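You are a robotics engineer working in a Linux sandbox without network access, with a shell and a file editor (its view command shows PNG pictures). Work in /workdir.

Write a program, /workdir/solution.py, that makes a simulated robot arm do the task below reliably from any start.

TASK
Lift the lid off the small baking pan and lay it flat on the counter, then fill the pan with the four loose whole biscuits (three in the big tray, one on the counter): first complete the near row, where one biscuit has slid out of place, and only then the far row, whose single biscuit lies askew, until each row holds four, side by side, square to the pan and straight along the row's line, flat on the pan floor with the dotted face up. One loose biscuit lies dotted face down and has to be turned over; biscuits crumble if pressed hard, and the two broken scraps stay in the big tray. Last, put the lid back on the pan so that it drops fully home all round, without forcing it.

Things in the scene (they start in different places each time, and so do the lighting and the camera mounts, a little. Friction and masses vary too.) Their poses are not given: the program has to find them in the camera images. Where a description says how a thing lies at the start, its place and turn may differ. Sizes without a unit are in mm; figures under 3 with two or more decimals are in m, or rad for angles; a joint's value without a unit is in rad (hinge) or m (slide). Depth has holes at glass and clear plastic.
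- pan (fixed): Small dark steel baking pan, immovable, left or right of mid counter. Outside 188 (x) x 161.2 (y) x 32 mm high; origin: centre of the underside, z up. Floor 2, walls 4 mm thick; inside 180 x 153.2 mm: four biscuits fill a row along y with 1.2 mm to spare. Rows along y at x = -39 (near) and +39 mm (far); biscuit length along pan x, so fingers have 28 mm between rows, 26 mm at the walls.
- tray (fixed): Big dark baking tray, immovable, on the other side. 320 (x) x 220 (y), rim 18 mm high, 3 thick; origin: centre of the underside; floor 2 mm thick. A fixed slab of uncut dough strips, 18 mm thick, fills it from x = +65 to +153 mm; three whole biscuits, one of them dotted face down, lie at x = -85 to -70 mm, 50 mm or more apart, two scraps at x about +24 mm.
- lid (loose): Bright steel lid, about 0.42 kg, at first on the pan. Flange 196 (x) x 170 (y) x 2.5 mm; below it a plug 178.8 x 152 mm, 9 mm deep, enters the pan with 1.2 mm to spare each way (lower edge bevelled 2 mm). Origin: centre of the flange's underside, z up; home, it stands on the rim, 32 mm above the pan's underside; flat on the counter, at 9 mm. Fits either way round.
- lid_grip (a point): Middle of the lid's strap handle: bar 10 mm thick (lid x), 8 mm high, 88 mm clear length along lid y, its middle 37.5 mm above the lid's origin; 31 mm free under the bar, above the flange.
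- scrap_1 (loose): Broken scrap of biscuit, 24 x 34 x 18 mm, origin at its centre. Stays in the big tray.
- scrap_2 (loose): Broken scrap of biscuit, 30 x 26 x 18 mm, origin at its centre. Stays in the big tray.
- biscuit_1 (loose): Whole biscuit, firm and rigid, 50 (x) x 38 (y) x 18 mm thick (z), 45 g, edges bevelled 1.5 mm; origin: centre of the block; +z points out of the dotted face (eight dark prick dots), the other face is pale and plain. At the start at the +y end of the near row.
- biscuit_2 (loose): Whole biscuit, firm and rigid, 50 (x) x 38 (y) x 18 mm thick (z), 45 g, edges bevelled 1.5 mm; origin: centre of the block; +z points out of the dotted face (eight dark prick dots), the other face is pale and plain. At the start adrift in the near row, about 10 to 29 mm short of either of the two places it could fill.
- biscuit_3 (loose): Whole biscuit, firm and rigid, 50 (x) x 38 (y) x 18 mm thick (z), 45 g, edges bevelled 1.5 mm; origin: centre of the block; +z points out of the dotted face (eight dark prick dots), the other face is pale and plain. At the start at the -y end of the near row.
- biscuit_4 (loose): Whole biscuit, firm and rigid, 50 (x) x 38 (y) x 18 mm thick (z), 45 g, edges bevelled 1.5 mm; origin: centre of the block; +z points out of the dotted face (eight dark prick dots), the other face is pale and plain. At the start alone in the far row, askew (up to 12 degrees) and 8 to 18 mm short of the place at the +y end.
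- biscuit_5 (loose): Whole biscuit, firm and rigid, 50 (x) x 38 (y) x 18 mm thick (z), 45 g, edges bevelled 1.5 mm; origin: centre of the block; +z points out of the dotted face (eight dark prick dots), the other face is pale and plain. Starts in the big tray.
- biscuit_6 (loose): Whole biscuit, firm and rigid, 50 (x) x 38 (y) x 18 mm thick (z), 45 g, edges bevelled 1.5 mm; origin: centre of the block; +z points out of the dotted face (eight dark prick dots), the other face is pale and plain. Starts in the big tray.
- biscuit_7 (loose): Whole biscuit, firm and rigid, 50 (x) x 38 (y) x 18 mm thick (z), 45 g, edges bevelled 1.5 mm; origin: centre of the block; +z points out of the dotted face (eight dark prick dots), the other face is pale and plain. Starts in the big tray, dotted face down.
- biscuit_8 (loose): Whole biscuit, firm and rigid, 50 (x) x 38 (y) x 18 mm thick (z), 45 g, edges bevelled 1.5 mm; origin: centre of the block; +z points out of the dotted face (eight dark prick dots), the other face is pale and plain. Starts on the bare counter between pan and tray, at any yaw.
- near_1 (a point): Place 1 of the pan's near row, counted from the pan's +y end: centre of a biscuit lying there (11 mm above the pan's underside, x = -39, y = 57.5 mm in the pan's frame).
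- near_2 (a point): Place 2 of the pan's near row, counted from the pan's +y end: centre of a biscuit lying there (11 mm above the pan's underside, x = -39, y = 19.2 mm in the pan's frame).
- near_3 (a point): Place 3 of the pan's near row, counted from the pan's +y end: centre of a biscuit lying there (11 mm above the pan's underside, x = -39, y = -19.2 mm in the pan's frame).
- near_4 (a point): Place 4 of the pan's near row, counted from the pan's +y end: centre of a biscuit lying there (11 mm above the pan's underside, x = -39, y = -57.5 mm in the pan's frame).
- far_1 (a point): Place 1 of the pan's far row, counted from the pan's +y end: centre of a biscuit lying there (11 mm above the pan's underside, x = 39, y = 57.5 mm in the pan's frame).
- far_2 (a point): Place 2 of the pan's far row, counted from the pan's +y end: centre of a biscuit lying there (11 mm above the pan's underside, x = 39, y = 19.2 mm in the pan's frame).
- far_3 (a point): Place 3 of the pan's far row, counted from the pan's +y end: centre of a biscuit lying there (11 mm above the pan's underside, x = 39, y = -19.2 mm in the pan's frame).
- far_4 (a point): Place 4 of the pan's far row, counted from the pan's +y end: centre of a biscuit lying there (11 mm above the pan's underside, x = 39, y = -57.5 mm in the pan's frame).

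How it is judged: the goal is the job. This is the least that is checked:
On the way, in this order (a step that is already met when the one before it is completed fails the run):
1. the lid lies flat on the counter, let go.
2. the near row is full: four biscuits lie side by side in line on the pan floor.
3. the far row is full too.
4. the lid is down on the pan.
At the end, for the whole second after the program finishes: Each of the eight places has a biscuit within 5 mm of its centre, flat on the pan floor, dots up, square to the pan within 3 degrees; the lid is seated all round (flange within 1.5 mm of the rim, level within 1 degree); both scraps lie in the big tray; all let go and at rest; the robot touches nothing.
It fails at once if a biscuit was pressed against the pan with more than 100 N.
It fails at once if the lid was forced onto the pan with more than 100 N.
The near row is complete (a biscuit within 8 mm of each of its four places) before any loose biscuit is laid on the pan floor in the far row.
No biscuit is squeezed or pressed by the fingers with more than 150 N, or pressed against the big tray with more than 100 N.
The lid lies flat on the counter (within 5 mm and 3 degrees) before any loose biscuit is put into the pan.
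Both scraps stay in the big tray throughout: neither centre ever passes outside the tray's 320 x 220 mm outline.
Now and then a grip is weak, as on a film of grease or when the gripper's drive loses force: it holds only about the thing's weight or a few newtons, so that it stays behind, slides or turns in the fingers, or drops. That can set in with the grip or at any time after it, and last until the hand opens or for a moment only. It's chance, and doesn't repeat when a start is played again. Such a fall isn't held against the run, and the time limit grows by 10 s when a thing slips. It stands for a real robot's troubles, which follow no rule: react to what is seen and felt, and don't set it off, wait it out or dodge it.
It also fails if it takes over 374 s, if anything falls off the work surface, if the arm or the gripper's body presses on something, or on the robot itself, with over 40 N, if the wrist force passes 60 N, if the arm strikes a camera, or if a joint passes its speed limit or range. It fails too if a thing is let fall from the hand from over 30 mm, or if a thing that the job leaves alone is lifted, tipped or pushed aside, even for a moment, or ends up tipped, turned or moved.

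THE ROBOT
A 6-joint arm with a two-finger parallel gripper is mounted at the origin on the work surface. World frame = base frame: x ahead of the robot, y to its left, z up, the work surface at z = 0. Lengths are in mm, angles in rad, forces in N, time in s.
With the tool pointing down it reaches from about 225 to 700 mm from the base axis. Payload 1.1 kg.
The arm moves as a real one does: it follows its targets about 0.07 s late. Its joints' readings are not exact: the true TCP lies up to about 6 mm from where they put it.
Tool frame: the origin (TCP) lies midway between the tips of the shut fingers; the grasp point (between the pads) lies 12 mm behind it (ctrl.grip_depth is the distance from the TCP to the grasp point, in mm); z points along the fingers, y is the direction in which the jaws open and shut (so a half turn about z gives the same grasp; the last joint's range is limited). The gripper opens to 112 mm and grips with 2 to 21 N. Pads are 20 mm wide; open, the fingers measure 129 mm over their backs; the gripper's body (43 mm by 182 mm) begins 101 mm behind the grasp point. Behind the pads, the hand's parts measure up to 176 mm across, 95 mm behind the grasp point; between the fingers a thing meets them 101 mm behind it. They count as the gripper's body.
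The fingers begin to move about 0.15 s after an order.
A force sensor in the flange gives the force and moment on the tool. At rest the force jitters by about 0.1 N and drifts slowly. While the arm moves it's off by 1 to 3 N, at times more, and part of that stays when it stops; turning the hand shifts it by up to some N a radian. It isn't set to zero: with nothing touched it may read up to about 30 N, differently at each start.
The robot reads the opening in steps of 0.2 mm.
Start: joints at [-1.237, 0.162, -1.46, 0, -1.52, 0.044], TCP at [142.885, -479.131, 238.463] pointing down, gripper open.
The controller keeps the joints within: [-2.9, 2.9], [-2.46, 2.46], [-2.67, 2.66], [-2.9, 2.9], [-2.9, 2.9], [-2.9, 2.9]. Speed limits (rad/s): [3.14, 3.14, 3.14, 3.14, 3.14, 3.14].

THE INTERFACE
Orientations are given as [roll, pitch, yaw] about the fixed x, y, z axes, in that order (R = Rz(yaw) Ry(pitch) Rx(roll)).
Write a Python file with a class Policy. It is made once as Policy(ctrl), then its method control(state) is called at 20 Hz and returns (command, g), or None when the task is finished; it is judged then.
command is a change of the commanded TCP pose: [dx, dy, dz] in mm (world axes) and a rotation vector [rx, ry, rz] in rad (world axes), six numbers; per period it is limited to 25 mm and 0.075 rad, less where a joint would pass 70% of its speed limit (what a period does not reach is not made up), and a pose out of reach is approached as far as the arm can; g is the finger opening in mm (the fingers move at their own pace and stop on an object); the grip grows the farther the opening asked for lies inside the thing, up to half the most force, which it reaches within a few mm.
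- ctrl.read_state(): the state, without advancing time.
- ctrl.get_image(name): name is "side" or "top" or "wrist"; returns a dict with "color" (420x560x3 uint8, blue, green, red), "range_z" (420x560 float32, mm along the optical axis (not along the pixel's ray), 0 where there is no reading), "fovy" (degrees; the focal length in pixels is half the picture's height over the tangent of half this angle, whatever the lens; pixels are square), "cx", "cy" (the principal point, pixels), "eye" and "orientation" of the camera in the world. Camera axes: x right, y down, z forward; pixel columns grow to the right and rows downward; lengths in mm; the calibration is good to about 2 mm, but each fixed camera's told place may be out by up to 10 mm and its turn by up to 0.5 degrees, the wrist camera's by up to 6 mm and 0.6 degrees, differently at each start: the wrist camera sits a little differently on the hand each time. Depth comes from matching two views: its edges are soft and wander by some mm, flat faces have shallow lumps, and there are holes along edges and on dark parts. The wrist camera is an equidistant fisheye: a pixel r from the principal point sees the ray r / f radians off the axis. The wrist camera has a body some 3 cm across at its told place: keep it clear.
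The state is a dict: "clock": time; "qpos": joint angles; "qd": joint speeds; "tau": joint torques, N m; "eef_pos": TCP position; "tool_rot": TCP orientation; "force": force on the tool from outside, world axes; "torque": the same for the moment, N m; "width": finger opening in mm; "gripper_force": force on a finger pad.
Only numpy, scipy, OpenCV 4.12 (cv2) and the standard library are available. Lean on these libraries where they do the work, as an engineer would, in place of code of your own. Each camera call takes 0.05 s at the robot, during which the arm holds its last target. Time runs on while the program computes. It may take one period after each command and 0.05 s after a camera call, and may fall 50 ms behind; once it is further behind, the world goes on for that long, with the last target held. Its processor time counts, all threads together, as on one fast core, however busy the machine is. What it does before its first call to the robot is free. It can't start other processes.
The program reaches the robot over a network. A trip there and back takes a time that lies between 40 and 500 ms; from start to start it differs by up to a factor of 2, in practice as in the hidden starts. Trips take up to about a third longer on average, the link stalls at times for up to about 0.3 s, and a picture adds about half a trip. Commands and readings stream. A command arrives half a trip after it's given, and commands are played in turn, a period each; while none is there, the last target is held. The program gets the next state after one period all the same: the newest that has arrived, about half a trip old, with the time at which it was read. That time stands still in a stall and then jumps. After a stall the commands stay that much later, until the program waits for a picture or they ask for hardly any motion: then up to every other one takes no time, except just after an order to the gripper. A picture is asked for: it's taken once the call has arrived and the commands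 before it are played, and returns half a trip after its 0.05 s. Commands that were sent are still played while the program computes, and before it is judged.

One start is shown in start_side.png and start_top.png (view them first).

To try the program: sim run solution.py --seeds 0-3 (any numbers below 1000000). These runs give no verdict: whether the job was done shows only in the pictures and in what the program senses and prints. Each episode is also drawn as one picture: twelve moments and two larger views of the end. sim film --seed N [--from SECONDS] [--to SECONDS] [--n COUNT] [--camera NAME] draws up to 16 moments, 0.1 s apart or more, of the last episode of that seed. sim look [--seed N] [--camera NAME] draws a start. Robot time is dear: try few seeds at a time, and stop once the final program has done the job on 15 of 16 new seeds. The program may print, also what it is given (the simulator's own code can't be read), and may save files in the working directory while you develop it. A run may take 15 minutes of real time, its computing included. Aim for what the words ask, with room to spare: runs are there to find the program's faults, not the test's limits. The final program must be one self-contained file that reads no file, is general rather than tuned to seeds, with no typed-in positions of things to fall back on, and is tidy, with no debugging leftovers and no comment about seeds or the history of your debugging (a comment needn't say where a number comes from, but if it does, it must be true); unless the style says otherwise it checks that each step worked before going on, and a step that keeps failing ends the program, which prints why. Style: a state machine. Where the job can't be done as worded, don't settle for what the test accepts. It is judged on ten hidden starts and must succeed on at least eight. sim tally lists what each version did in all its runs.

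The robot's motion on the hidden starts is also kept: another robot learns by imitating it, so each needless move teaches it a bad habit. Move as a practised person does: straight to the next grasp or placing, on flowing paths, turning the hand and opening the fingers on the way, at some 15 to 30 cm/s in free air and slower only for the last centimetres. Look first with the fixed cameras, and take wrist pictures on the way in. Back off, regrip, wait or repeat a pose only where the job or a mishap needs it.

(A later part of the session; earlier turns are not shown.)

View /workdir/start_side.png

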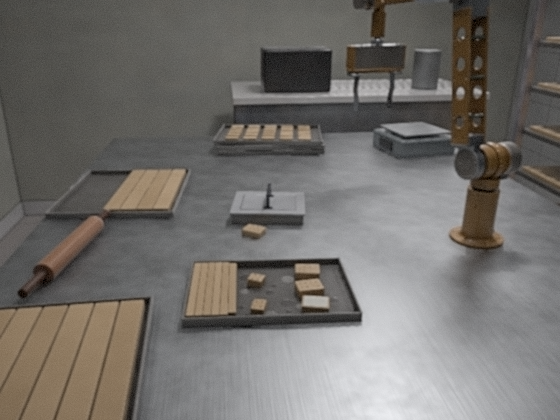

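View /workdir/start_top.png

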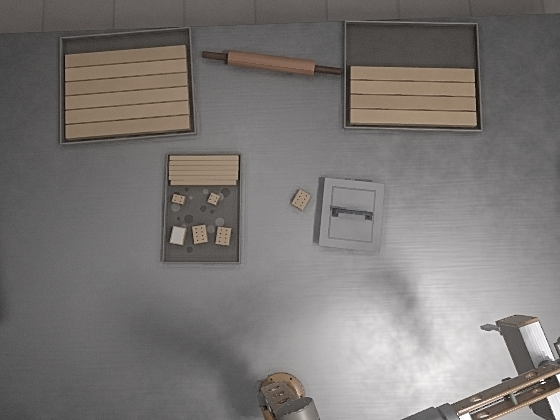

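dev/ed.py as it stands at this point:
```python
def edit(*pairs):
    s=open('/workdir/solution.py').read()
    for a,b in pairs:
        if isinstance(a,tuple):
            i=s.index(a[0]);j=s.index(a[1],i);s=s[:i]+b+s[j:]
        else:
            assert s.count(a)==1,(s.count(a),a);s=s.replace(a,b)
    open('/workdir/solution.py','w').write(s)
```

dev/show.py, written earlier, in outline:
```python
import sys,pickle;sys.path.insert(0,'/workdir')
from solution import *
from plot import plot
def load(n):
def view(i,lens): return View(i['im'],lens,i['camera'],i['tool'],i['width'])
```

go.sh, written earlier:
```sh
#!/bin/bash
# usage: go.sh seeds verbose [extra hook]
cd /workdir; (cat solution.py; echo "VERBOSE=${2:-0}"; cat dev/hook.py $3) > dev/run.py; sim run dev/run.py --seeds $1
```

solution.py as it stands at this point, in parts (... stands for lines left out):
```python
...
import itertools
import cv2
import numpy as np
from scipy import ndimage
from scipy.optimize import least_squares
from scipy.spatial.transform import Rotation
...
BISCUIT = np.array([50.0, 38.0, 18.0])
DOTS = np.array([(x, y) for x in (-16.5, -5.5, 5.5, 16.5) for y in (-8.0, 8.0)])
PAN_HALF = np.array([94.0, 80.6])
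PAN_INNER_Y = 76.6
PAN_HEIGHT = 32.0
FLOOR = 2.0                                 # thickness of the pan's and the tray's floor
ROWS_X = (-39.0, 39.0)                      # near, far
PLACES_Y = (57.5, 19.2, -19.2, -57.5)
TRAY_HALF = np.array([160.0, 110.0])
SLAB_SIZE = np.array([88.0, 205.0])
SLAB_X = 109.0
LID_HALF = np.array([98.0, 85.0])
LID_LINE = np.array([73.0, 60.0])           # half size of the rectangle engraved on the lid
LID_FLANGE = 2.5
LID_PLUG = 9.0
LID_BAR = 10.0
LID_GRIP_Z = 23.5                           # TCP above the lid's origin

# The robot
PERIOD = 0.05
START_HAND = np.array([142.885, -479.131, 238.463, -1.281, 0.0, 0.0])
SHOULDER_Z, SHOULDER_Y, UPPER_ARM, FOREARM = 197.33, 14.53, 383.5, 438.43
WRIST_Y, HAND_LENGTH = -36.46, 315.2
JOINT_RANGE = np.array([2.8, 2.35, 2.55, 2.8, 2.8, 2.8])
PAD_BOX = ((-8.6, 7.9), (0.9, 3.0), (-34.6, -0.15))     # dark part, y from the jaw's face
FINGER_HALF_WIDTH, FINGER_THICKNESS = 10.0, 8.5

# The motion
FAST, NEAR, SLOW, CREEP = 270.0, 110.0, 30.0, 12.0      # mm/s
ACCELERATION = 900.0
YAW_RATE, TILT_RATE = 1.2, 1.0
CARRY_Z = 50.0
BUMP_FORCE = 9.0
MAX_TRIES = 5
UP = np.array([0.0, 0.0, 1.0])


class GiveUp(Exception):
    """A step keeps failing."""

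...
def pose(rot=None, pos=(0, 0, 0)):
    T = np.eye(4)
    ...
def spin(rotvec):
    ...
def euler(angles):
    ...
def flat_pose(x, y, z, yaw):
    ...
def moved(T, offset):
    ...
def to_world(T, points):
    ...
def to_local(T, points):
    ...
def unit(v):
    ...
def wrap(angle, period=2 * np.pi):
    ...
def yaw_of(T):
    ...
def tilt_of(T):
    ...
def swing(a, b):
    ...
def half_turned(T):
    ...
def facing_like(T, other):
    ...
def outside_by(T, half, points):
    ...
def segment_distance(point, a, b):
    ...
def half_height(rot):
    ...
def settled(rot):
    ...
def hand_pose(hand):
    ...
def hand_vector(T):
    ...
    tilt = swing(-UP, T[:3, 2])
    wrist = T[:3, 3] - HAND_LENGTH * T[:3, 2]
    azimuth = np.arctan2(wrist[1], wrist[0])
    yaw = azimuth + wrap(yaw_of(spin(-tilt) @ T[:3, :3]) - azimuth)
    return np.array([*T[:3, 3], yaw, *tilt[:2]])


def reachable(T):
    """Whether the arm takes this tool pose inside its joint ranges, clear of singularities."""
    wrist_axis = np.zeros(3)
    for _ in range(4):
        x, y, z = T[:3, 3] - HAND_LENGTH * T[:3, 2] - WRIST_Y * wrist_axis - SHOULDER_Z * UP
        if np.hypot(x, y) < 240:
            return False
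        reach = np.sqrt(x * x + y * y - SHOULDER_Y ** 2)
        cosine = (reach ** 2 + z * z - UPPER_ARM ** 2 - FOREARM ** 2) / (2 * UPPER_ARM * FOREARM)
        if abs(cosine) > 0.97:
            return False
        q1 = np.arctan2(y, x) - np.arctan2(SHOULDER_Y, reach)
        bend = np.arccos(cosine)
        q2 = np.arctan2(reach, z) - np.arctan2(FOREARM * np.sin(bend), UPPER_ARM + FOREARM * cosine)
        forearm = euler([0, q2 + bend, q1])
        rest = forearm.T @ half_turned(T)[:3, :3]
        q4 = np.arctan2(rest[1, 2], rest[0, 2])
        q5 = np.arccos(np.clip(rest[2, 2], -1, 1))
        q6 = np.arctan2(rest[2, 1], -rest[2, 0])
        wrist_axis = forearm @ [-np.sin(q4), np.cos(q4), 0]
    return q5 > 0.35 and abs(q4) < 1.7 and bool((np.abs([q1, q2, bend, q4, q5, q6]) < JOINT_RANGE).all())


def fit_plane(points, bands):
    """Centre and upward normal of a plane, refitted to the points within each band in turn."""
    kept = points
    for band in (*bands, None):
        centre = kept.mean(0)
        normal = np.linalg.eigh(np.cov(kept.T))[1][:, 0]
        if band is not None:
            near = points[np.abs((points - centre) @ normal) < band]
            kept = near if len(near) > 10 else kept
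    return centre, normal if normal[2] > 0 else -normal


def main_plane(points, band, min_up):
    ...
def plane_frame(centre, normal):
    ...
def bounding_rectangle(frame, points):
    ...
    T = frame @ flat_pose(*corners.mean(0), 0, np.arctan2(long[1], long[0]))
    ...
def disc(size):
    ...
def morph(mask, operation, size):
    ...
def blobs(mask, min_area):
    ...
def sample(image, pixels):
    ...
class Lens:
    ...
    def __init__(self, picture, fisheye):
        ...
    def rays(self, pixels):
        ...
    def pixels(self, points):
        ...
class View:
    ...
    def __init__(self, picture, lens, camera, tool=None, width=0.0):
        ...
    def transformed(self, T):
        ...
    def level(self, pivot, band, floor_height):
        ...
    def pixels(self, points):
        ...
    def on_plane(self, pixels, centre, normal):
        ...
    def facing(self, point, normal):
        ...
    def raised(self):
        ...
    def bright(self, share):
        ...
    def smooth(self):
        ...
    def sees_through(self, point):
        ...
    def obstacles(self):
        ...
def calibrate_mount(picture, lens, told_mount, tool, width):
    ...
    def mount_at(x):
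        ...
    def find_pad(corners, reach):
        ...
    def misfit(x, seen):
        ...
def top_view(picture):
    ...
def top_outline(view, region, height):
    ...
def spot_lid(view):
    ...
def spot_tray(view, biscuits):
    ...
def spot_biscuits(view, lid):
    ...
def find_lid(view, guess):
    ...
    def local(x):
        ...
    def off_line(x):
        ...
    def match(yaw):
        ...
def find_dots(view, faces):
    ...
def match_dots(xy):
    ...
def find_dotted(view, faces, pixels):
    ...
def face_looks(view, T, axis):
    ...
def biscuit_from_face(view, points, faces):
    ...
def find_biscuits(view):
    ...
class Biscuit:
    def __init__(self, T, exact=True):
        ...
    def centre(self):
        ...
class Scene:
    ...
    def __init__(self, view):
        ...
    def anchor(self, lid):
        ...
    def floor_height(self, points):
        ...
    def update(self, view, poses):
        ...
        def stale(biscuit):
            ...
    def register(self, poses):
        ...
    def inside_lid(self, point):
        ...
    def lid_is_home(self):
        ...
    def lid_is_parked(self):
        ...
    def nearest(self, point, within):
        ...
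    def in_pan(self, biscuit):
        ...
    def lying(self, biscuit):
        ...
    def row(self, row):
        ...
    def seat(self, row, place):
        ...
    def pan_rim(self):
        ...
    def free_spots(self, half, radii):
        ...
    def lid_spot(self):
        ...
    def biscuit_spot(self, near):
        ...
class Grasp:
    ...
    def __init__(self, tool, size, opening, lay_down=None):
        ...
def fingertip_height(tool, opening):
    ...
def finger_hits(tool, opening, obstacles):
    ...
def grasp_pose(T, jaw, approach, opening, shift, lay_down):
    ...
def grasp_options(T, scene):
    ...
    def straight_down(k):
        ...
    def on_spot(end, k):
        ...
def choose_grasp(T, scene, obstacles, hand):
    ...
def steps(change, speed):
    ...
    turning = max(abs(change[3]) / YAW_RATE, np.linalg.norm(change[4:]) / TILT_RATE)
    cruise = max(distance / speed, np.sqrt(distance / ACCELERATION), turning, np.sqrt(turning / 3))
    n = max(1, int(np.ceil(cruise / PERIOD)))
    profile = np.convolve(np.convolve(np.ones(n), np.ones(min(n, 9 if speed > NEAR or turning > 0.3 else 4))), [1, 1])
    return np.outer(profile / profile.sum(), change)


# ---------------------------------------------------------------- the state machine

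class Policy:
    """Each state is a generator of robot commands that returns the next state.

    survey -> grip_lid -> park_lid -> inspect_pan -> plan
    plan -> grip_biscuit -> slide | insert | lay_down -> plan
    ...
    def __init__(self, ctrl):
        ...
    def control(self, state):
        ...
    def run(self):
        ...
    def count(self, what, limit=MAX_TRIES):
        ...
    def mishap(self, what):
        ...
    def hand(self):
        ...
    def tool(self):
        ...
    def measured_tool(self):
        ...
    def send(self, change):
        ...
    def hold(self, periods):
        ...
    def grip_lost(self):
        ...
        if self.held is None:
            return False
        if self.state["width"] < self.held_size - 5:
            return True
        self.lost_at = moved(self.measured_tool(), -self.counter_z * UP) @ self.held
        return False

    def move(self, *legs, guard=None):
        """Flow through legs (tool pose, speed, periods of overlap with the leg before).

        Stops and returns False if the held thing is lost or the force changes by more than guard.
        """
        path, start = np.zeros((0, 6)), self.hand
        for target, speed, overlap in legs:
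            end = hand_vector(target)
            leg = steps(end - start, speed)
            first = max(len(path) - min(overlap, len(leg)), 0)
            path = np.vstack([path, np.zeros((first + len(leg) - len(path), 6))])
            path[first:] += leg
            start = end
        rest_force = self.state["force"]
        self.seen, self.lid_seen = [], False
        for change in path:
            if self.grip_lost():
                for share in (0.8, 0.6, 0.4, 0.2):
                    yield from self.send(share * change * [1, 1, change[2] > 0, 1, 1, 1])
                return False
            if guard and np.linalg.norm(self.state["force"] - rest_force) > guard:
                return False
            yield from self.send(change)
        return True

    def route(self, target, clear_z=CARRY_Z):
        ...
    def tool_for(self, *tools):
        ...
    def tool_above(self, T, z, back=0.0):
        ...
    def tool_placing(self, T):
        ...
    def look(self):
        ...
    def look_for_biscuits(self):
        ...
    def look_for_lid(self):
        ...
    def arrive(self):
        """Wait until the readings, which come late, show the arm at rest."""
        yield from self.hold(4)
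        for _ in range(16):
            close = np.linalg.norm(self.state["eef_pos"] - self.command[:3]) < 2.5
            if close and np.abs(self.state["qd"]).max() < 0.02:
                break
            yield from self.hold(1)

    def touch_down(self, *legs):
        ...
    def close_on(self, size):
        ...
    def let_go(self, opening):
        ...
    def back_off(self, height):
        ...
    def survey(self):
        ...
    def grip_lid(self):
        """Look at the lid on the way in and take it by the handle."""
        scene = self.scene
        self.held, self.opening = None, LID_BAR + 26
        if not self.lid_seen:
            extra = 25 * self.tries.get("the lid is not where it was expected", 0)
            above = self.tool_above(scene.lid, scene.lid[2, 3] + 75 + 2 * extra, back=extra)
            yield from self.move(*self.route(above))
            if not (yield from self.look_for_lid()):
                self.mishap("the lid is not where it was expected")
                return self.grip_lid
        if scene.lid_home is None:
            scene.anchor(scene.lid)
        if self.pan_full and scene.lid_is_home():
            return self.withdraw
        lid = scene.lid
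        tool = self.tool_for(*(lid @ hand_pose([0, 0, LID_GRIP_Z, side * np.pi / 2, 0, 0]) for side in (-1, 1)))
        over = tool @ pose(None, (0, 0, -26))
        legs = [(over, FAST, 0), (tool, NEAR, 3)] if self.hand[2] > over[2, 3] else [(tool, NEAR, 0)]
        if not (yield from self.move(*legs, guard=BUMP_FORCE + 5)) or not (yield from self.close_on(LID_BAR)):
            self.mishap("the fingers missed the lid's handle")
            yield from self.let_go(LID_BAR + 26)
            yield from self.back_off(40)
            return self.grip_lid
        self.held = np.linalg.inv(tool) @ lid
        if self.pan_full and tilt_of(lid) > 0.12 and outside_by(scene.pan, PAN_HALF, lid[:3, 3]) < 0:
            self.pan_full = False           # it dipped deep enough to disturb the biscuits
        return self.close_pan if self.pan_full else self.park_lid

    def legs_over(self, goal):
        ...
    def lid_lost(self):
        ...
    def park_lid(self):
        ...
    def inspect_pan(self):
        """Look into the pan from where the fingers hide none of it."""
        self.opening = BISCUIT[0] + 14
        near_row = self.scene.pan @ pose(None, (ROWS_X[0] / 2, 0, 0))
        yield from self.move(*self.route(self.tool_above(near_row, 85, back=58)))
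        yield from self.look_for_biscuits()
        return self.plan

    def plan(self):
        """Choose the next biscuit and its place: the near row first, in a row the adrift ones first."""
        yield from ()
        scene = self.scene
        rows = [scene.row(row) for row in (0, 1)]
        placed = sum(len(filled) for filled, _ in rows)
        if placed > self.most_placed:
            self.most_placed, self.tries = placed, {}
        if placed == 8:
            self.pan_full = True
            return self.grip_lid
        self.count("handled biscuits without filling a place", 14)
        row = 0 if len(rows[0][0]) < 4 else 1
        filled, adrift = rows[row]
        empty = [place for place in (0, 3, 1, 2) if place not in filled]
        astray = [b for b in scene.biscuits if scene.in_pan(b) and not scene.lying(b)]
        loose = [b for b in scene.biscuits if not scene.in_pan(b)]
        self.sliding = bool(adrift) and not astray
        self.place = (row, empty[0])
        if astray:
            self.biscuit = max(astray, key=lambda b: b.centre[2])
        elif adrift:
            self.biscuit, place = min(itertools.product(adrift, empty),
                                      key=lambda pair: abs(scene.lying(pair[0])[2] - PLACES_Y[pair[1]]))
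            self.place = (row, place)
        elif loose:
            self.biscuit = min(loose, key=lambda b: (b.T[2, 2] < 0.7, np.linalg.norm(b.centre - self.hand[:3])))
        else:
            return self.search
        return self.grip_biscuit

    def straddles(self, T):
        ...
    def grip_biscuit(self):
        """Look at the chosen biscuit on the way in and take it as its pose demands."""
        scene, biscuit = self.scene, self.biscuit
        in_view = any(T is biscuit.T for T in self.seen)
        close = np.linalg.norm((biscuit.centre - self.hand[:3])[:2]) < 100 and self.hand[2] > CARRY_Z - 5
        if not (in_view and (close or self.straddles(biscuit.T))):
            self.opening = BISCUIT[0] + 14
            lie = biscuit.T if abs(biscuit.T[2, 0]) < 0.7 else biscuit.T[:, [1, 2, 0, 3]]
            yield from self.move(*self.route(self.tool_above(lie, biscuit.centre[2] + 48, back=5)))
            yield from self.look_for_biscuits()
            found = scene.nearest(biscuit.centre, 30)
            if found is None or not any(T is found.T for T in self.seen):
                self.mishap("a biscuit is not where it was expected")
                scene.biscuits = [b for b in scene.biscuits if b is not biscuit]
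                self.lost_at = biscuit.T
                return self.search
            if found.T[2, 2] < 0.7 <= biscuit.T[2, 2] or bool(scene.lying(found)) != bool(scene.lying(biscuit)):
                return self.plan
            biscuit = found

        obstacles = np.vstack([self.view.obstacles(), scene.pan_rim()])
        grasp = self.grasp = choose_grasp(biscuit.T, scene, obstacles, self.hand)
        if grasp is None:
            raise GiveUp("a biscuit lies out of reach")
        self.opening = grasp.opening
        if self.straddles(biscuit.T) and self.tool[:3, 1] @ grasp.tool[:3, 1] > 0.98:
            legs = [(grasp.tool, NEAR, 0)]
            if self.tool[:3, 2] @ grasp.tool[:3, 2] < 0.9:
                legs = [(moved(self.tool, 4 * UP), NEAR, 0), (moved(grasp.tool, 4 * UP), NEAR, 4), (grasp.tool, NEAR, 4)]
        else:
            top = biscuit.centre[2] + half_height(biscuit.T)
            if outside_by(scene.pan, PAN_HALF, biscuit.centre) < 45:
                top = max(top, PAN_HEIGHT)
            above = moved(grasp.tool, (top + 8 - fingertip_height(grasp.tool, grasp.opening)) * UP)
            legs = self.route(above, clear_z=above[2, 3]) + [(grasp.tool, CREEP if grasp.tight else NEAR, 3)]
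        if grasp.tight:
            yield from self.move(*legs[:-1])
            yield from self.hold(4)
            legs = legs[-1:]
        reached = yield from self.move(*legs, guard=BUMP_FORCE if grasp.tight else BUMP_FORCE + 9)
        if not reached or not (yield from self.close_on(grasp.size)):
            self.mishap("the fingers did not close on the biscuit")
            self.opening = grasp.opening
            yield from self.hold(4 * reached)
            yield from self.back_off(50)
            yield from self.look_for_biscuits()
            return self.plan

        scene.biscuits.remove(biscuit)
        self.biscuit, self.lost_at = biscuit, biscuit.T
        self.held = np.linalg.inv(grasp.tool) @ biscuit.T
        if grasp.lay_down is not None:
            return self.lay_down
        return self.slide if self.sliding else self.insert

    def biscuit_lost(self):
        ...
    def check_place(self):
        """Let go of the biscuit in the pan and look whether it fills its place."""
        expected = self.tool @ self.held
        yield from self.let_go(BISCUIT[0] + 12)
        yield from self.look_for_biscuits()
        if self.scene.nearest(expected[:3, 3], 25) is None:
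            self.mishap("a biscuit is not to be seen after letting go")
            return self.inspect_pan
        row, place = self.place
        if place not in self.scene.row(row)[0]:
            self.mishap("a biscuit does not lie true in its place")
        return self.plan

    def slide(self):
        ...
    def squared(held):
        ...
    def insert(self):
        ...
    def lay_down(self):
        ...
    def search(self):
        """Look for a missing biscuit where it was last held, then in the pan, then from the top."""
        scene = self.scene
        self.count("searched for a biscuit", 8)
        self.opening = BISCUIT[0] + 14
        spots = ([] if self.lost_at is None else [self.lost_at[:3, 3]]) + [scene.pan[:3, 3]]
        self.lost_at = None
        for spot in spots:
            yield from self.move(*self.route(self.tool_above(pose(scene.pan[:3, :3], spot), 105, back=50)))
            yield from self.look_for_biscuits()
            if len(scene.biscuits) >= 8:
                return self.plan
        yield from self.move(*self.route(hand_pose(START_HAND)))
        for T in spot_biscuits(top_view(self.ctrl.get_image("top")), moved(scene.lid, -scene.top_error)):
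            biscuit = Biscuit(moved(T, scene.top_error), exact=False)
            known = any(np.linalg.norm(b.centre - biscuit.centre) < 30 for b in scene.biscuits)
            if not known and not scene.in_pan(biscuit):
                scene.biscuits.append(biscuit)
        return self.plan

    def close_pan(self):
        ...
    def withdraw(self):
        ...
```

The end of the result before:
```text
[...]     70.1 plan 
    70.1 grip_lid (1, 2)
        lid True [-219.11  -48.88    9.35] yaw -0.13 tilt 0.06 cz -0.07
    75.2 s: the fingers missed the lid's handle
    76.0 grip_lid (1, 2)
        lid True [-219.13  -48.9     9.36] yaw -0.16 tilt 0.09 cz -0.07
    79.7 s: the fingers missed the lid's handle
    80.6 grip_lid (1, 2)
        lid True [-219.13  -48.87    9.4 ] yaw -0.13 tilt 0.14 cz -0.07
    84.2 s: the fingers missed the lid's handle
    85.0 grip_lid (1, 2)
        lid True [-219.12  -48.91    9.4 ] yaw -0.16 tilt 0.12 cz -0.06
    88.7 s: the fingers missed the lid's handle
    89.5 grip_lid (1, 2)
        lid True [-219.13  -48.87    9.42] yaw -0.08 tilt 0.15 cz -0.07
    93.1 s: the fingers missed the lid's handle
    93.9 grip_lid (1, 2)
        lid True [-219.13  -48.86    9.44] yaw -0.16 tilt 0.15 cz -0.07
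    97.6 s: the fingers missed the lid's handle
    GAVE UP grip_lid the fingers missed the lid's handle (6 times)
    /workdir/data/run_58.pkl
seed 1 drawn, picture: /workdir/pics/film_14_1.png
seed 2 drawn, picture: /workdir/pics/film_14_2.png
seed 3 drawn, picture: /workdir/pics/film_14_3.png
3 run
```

```bash
cd /workdir; python3 dev/show.py 4 46 80
```

View /workdir/data/b.png

View /workdir/data/a.png

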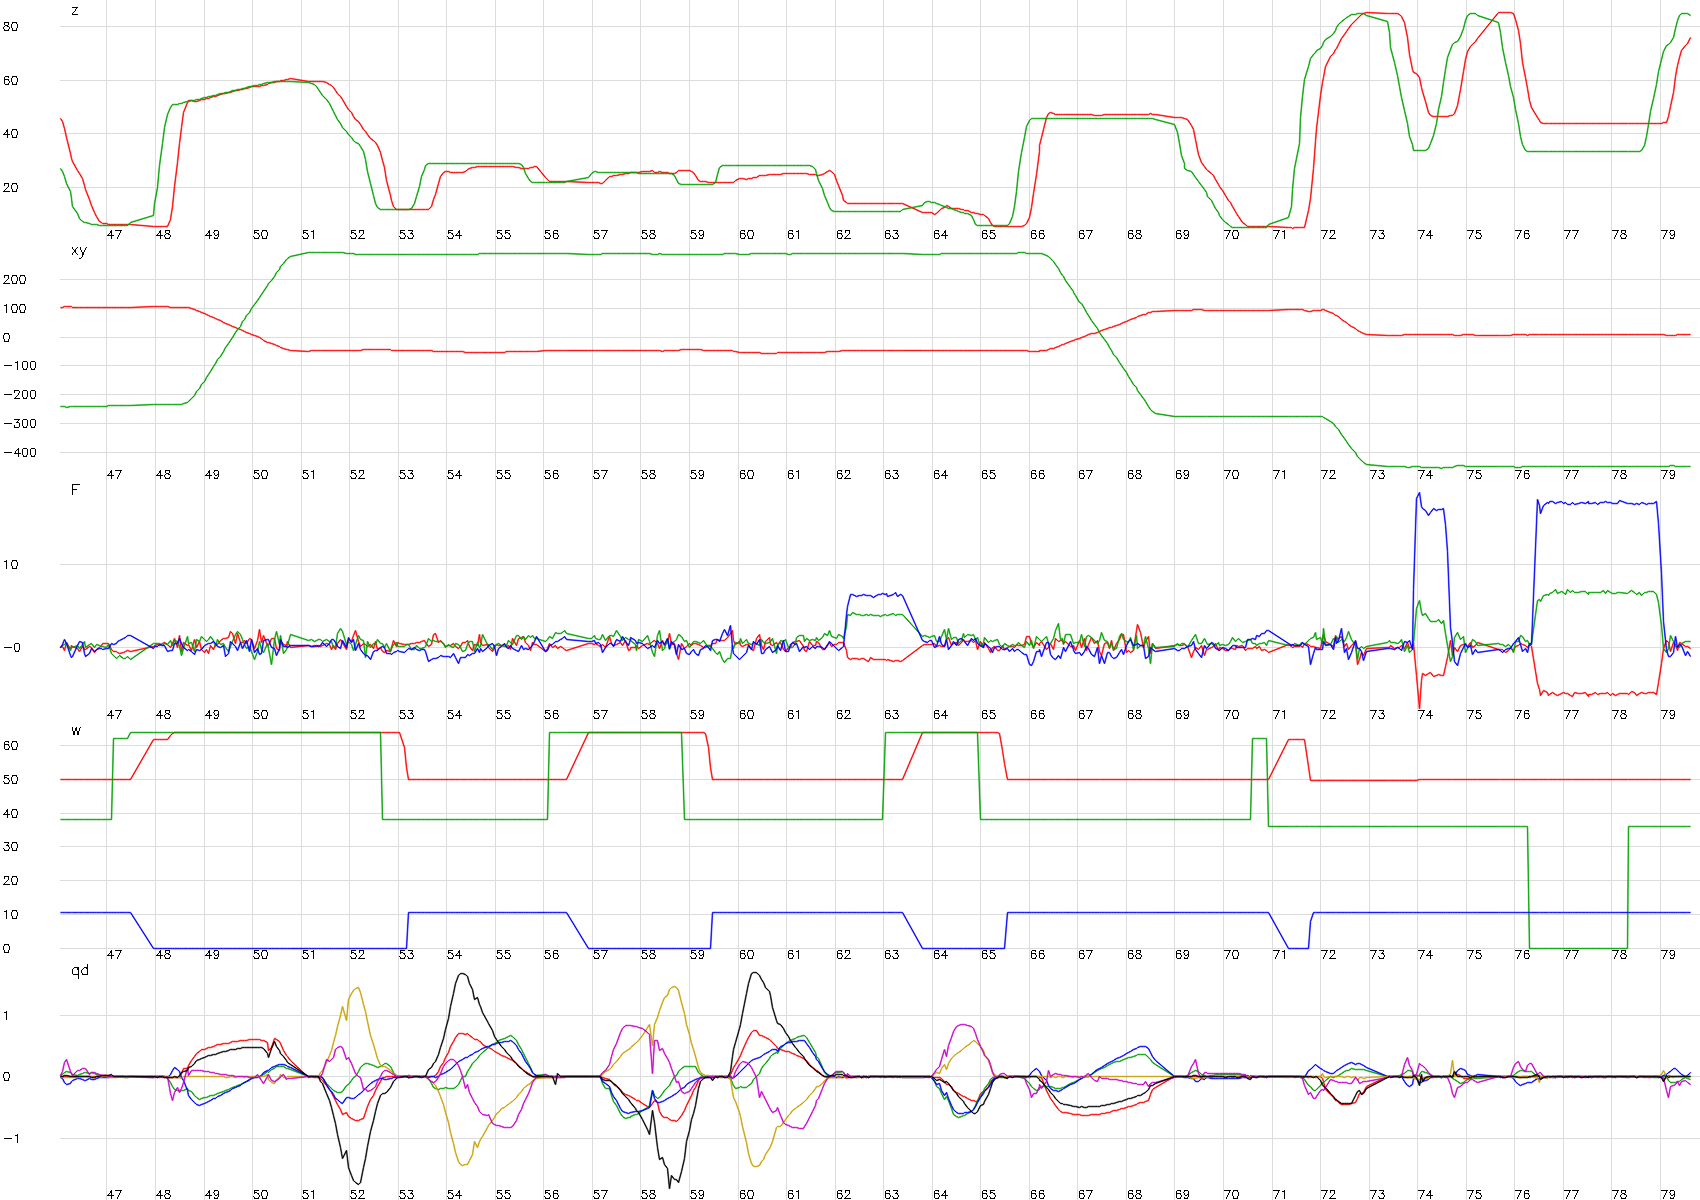

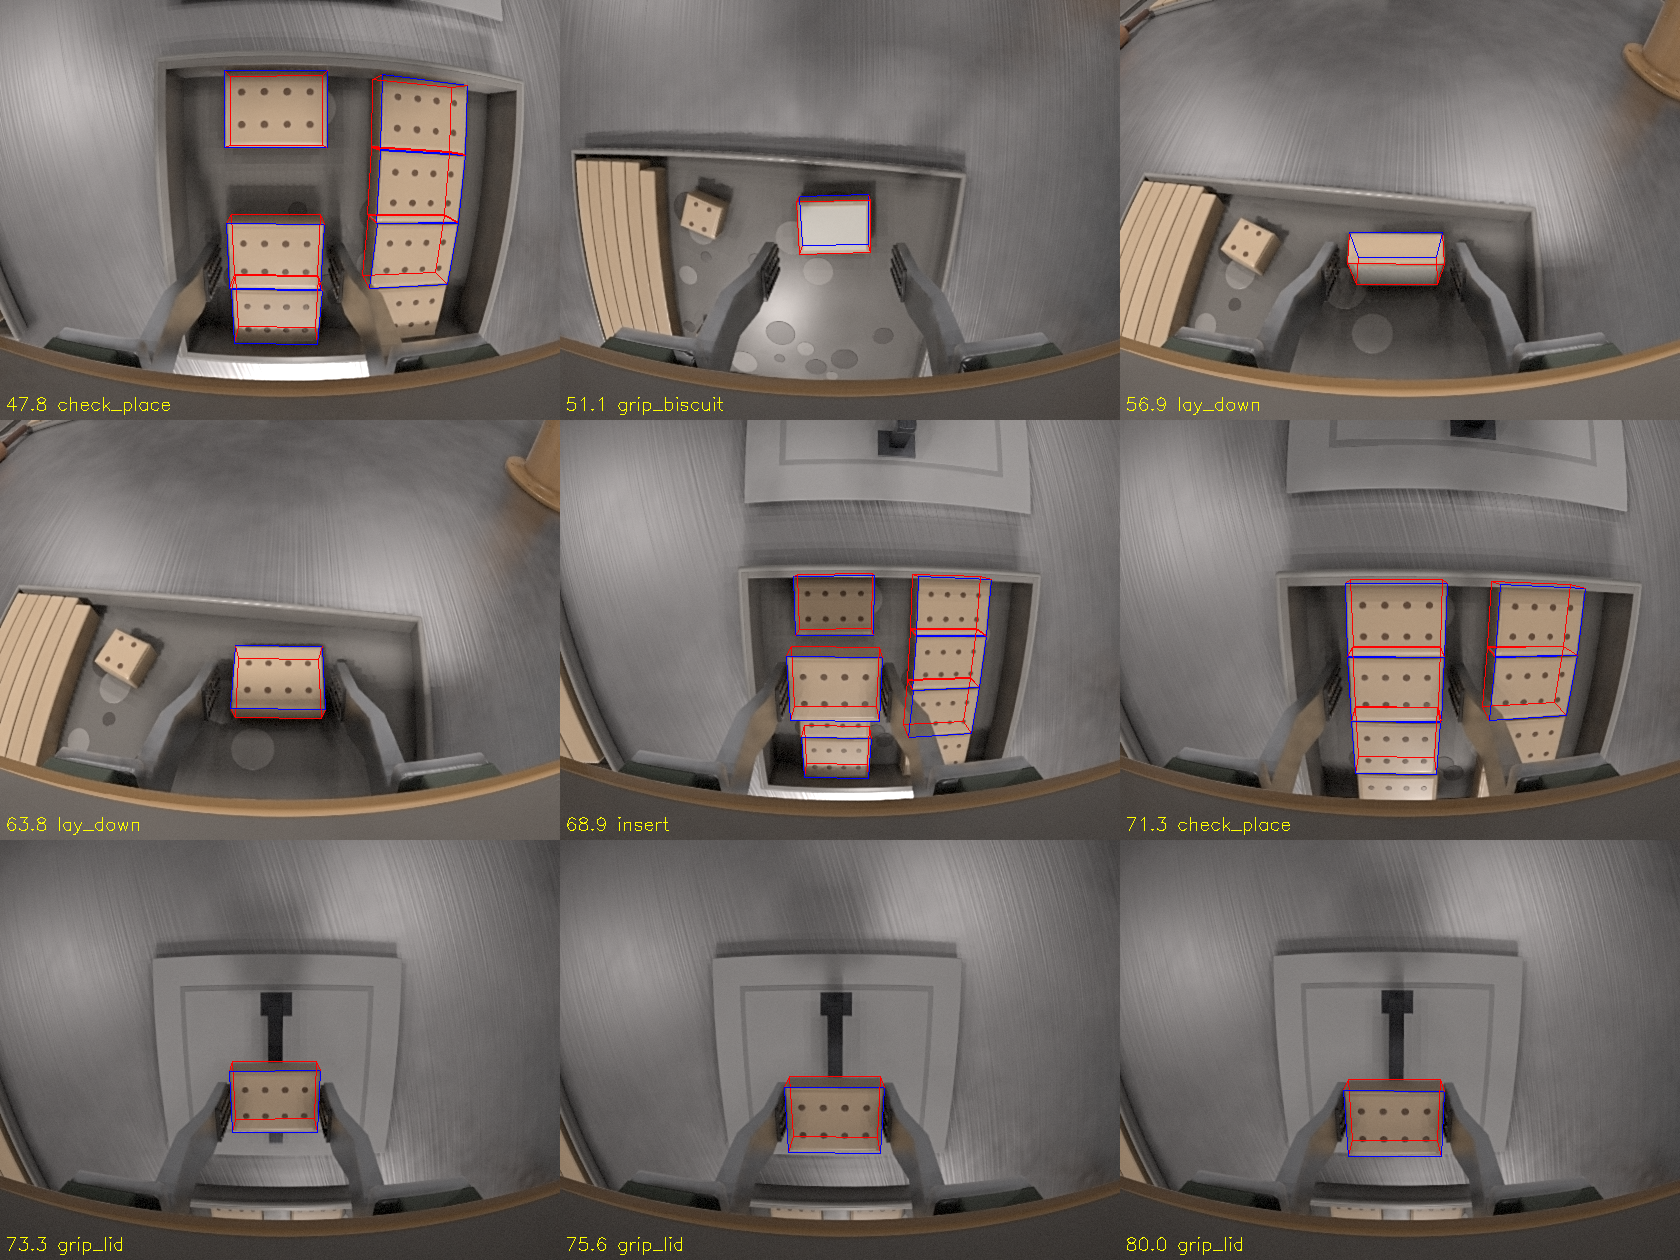

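```bash
cd /workdir; cat > dev/e3.py <<'E'
from ed import edit
edit(
(("def reachable","def fit_plane"),'''def joints(T):
    """The joint angles' magnitudes and changes for a tool pose (signs aside), or None out of reach."""
    wrist_axis = np.zeros(3)
    for _ in range(4):
        x, y, z = T[:3, 3] - HAND_LENGTH * T[:3, 2] - WRIST_Y * wrist_axis - SHOULDER_Z * UP
        if np.hypot(x, y) < 200:
            return None
        reach = np.sqrt(x * x + y * y - SHOULDER_Y ** 2)
        cosine = (reach ** 2 + z * z - UPPER_ARM ** 2 - FOREARM ** 2) / (2 * UPPER_ARM * FOREARM)
        if abs(cosine) > 0.98:
            return None
        q1 = np.arctan2(y, x) - np.arctan2(SHOULDER_Y, reach)
        q3 = -np.arccos(cosine)
        q2 = np.arctan2(reach, z) + np.arctan2(FOREARM * np.sin(q3), UPPER_ARM + FOREARM * cosine)
        forearm = euler([0, q2 - q3, q1])
        rest = forearm.T @ T[:3, :3]
        q4 = np.arctan2(rest[1, 2], rest[0, 2])
        q5 = -np.arccos(np.clip(rest[2, 2], -1, 1))
        q6 = np.arctan2(-rest[2, 1], rest[2, 0])
        wrist_axis = forearm @ [-np.sin(q4), np.cos(q4), 0]
    return np.array([q1, q2, q3, q4, q5, q6])


def reachable(T):
    """Whether the arm takes a tool pose inside its joint ranges, clear of the wrist's singularity."""
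    q = joints(T)
    return q is not None and q[4] < -0.35 and bool((np.abs(q) < JOINT_RANGE).all())


'''),
("The joint angles' magnitudes and changes for a tool pose (signs aside), or None out of reach.","The joint angles for a tool pose, or None if it is out of reach."),
("np.array([2.8, 2.35, 2.55, 2.8, 2.8, 2.8])","np.array([2.8, 2.35, 2.55, 1.7, 2.8, 2.8])   # the part that is used"),
("YAW_RATE, TILT_RATE = 1.2, 1.0","YAW_RATE, TILT_RATE, JOINT_RATE = 1.2, 1.0, 1.7        # rad/s"),
(("def steps","# ---------------------------------------------------------------- the state"),'''def steps(start, end, speed):
    """Increments, one per period, of a smooth move from one hand vector to another."""
    change = end - start
    distance = np.linalg.norm(change[:3])
    turning = max(abs(change[3]) / YAW_RATE, np.linalg.norm(change[4:]) / TILT_RATE)
    cruise = max(distance / speed, np.sqrt(distance / ACCELERATION), turning, np.sqrt(turning / 3))
    if turning > 0.2:
        path = [joints(hand_pose(hand)) for hand in np.linspace(start, end, 7)]
        rates = [6 * np.abs(wrap(b - a)).max() for a, b in itertools.pairwise(path) if a is not None and b is not None]
        cruise = max(cruise, max(rates, default=0) / JOINT_RATE)
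    n = max(1, int(np.ceil(cruise / PERIOD)))
    ramp = min(n, 9 if speed > NEAR or turning > 0.2 else 4)
    profile = np.convolve(np.convolve(np.ones(n), np.ones(ramp)), [1, 1])
    return np.outer(profile / profile.sum(), change)


'''),
("leg = steps(end - start, speed)","leg = steps(start, end, speed)"),
("    def move(self, *legs, guard=None):","    def move(self, *legs, guard=None, opening=None):"),
('''        Stops and returns False if''','''        A new opening is ordered once the fingers are above the pan's rim.
        Stops and returns False if'''),
('''                return False
            yield from self.send(change)
''','''                return False
            if opening is not None and self.hand[2] > PAN_HEIGHT + 5:
                self.opening = opening
            yield from self.send(change)
'''),
("        self.held, self.opening = None, LID_BAR + 26\n",""),
('''back=extra)
            yield from self.move(*self.route(above))''','''back=extra)
            yield from self.move(*self.route(above), opening=LID_OPENING)'''),
('''        self.opening = BISCUIT[0] + 14
        near_row''','''        near_row'''),
("self.tool_above(near_row, 85, back=58)))","self.tool_above(near_row, 85, back=58)), opening=BISCUIT_OPENING)"),
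('''            self.opening = BISCUIT[0] + 14
            lie''','''            lie'''),
('''            yield from self.move(*self.route(self.tool_above(lie, biscuit.centre[2] + 48, back=5)))
''','''            above = self.tool_above(lie, biscuit.centre[2] + 48, back=5)
            yield from self.move(*self.route(above), opening=BISCUIT_OPENING)
'''),
('''        self.opening = BISCUIT[0] + 14
        spots''','''        spots'''),
('''            yield from self.move(*self.route(self.tool_above(pose(scene.pan[:3, :3], spot), 105, back=50)))
''','''            above = self.tool_above(pose(scene.pan[:3, :3], spot), 105, back=50)
            yield from self.move(*self.route(above), opening=BISCUIT_OPENING)
'''),
("self.let_go(BISCUIT[0] + 12)","self.let_go(BISCUIT_OPENING)"),
("CARRY_Z = 50.0\n","CARRY_Z = 50.0\nBISCUIT_OPENING, LID_OPENING = 64.0, 36.0\n"),
("self.command[:3]) < 2.5","self.command[:3]) < 5"),
('''            return self.search
        if self.grasp.tight or self.sliding:''','''            return self.search
        if abs(goal[2, 2]) < 0.5 and self.biscuit.T[:3, 2] @ goal[:3, 2] < -0.7:
            self.biscuit.T[:3, 1:3] *= -1   # an upright face is hard to read, and we know which it is
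        if self.grasp.tight or self.sliding:'''),
)
s=open('/workdir/solution.py').read().replace("LID_BAR + 26","LID_OPENING");open('/workdir/solution.py','w').write(s)
E
python3 dev/e3.py; cat > dev/t5.py <<'E'
from show import *
for n in sys.argv[1:]:
    log,W,lens=load(n)
    print(max(np.abs(joints(pose(euler(l[0]['tool_rot']),l[0]['eef_pos']))-l[0]['qpos']).max() for l in log[::10]))
    print([(round(float(np.linalg.norm(i['tool'][:3,3]+i['cz']*UP-log[i['k']-1][1][:3])),1)) for i in W])
E
python3 dev/t5.py 4 18 58; dev/go.sh 1-4 0 | cut -c1-400
```

```text
1.288562757378875e-05
[1.9, 1.8, 1.0, 4.1, 1.5, 0.6, 0.4, 2.6, 4.0, 0.8, 2.3, 4.9, 0.7, 0.5, 4.9, 1.1, 0.8, 1.9, 1.6, 0.9, 0.9, 1.1, 0.7, 0.7, 0.5, 0.6]
5.103452217880555e-05
[1.2, 6.0, 0.9, 4.6, 1.9, 2.4, 2.0, 1.1, 3.8, 1.6, 1.5, 4.4, 0.3, 1.1, 2.0, 1.6, 4.7, 1.4, 2.1, 2.2, 2.1, 1.7, 1.4, 1.8, 1.5, 1.7]
3.4160187833975897e-07
[2.3, 1.9, 2.6, 7.1, 1.6, 0.9, 0.4, 1.3, 0.8, 1.6, 1.3, 7.0, 1.3, 1.9, 7.0, 2.2, 0.3, 2.1, 2.1, 0.5, 1.2, 0.3, 0.4, 0.4, 0.2, 0.6]
seed 1: ran (83.79 s, 0.12 s of it while the program computed)
  peaks (forces smoothed over 0.04 s; joint_speed as a share of its limit): {'wrist_N': 6.03, 'joint_speed': 0.55}
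  printed:
        lid True [ 1.15 -0.17 57.05] yaw 0.06 tilt 0.10 cz -0.75
        lid True [ 1.34  0.22 32.52] yaw 0.00 tilt 0.10 cz -0.65
    FINAL (-39.0 -58.0 11.1 y-0.0 t0.2)* (-38.8 -19.3 11.2 y0.1 t0.2)* (-39.1 19.3 11.1 y0.2 t0.2)* (-38.7 57.5 11.1 y0.1 t0.2)* (39.6 -57.6 11.1 y0.1 t0.1)* (39.0 -19.0 11.1 y0.2 t0.1)* (38.3 19.2 11.1 y0.3 t0.1)* (38.5 57.5 11.1 y-0.0 t0.1)*
    DONE
    /workdir/data/run_18.pkl
seed 2: ran (80.79 s, 0.08 s of it while the program computed)
  peaks (forces smoothed over 0.04 s; joint_speed as a share of its limit): {'wrist_N': 6.71, 'joint_speed': 0.58}
  printed:
        lid True [-0.21  0.56 56.67] yaw 0.14 tilt 0.10 cz 0.52
        lid True [-0.27 -0.34 32.35] yaw -0.01 tilt 0.10 cz 0.49
    FINAL (-38.7 -57.6 11.0 y-0.1 t0.1)* (-38.7 -19.1 11.0 y-0.0 t0.2)* (-39.0 19.3 11.1 y-0.2 t0.7)* (-39.0 57.4 11.1 y-0.5 t0.6)* (38.9 -57.6 11.1 y0.2 t0.3)* (38.7 -19.1 11.0 y0.2 t0.1)* (39.0 19.2 11.0 y-0.2 t0.3)* (38.2 57.6 10.9 y0.0 t0.2)*
    DONE
    /workdir/data/run_4.pkl
seed 3: ran (80.31 s, 0.21 s of it while the program computed)
  peaks (forces smoothed over 0.04 s; joint_speed as a share of its limit): {'wrist_N': 10.44, 'joint_speed': 0.39}
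  printed:
        lid True [ 2.26 -2.22 56.31] yaw -0.26 tilt 0.16 cz -0.14
        lid True [ 0.12 -0.71 32.43] yaw 0.29 tilt 0.08 cz -0.09
    FINAL (-39.0 -57.7 11.1 y-0.1 t0.0)* (-39.1 -19.1 11.0 y-0.1 t0.2)* (-39.1 19.3 11.1 y-0.4 t0.2)* (-39.0 57.5 11.1 y-0.6 t0.4)* (39.3 -57.6 11.1 y-0.1 t0.1)* (38.6 -18.8 11.1 y-0.2 t0.0)* (39.7 19.3 11.0 y-0.1 t0.2)* (39.0 57.5 11.0 y-0.1 t0.2)*
    DONE
    /workdir/data/run_58.pkl
seed 4: ran (76.68 s, 0.07 s of it while the program computed)
  peaks (forces smoothed over 0.04 s; joint_speed as a share of its limit): {'wrist_N': 6.25, 'joint_speed': 0.51}
  printed:
        lid True [-0.4   0.64 56.89] yaw 0.49 tilt 0.39 cz 0.28
        lid True [-0.48  0.36 32.37] yaw 0.03 tilt 0.12 cz 0.29
    FINAL (-38.7 -57.4 11.0 y0.0 t0.0)* (-39.0 -19.1 11.0 y-0.1 t0.2)* (-39.0 19.3 11.0 y0.3 t0.2)* (-39.2 57.5 11.0 y0.1 t0.1)* (38.5 -57.7 11.0 y0.1 t0.0)* (39.0 -19.4 11.0 y0.5 t0.1)* (39.2 19.4 11.0 y-0.1 t0.2)* (38.3 57.6 10.9 y0.1 t0.3)*
    DONE
    /workdir/data/run_147.pkl
seed 1 drawn, picture: /workdir/pics/film_18_1.png
seed 2 drawn, picture: /workdir/pics/film_18_2.png
seed 3 drawn, picture: /workdir/pics/film_18_3.png
seed 4 drawn, picture: /workdir/pics/film_18_4.png
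4 run
```

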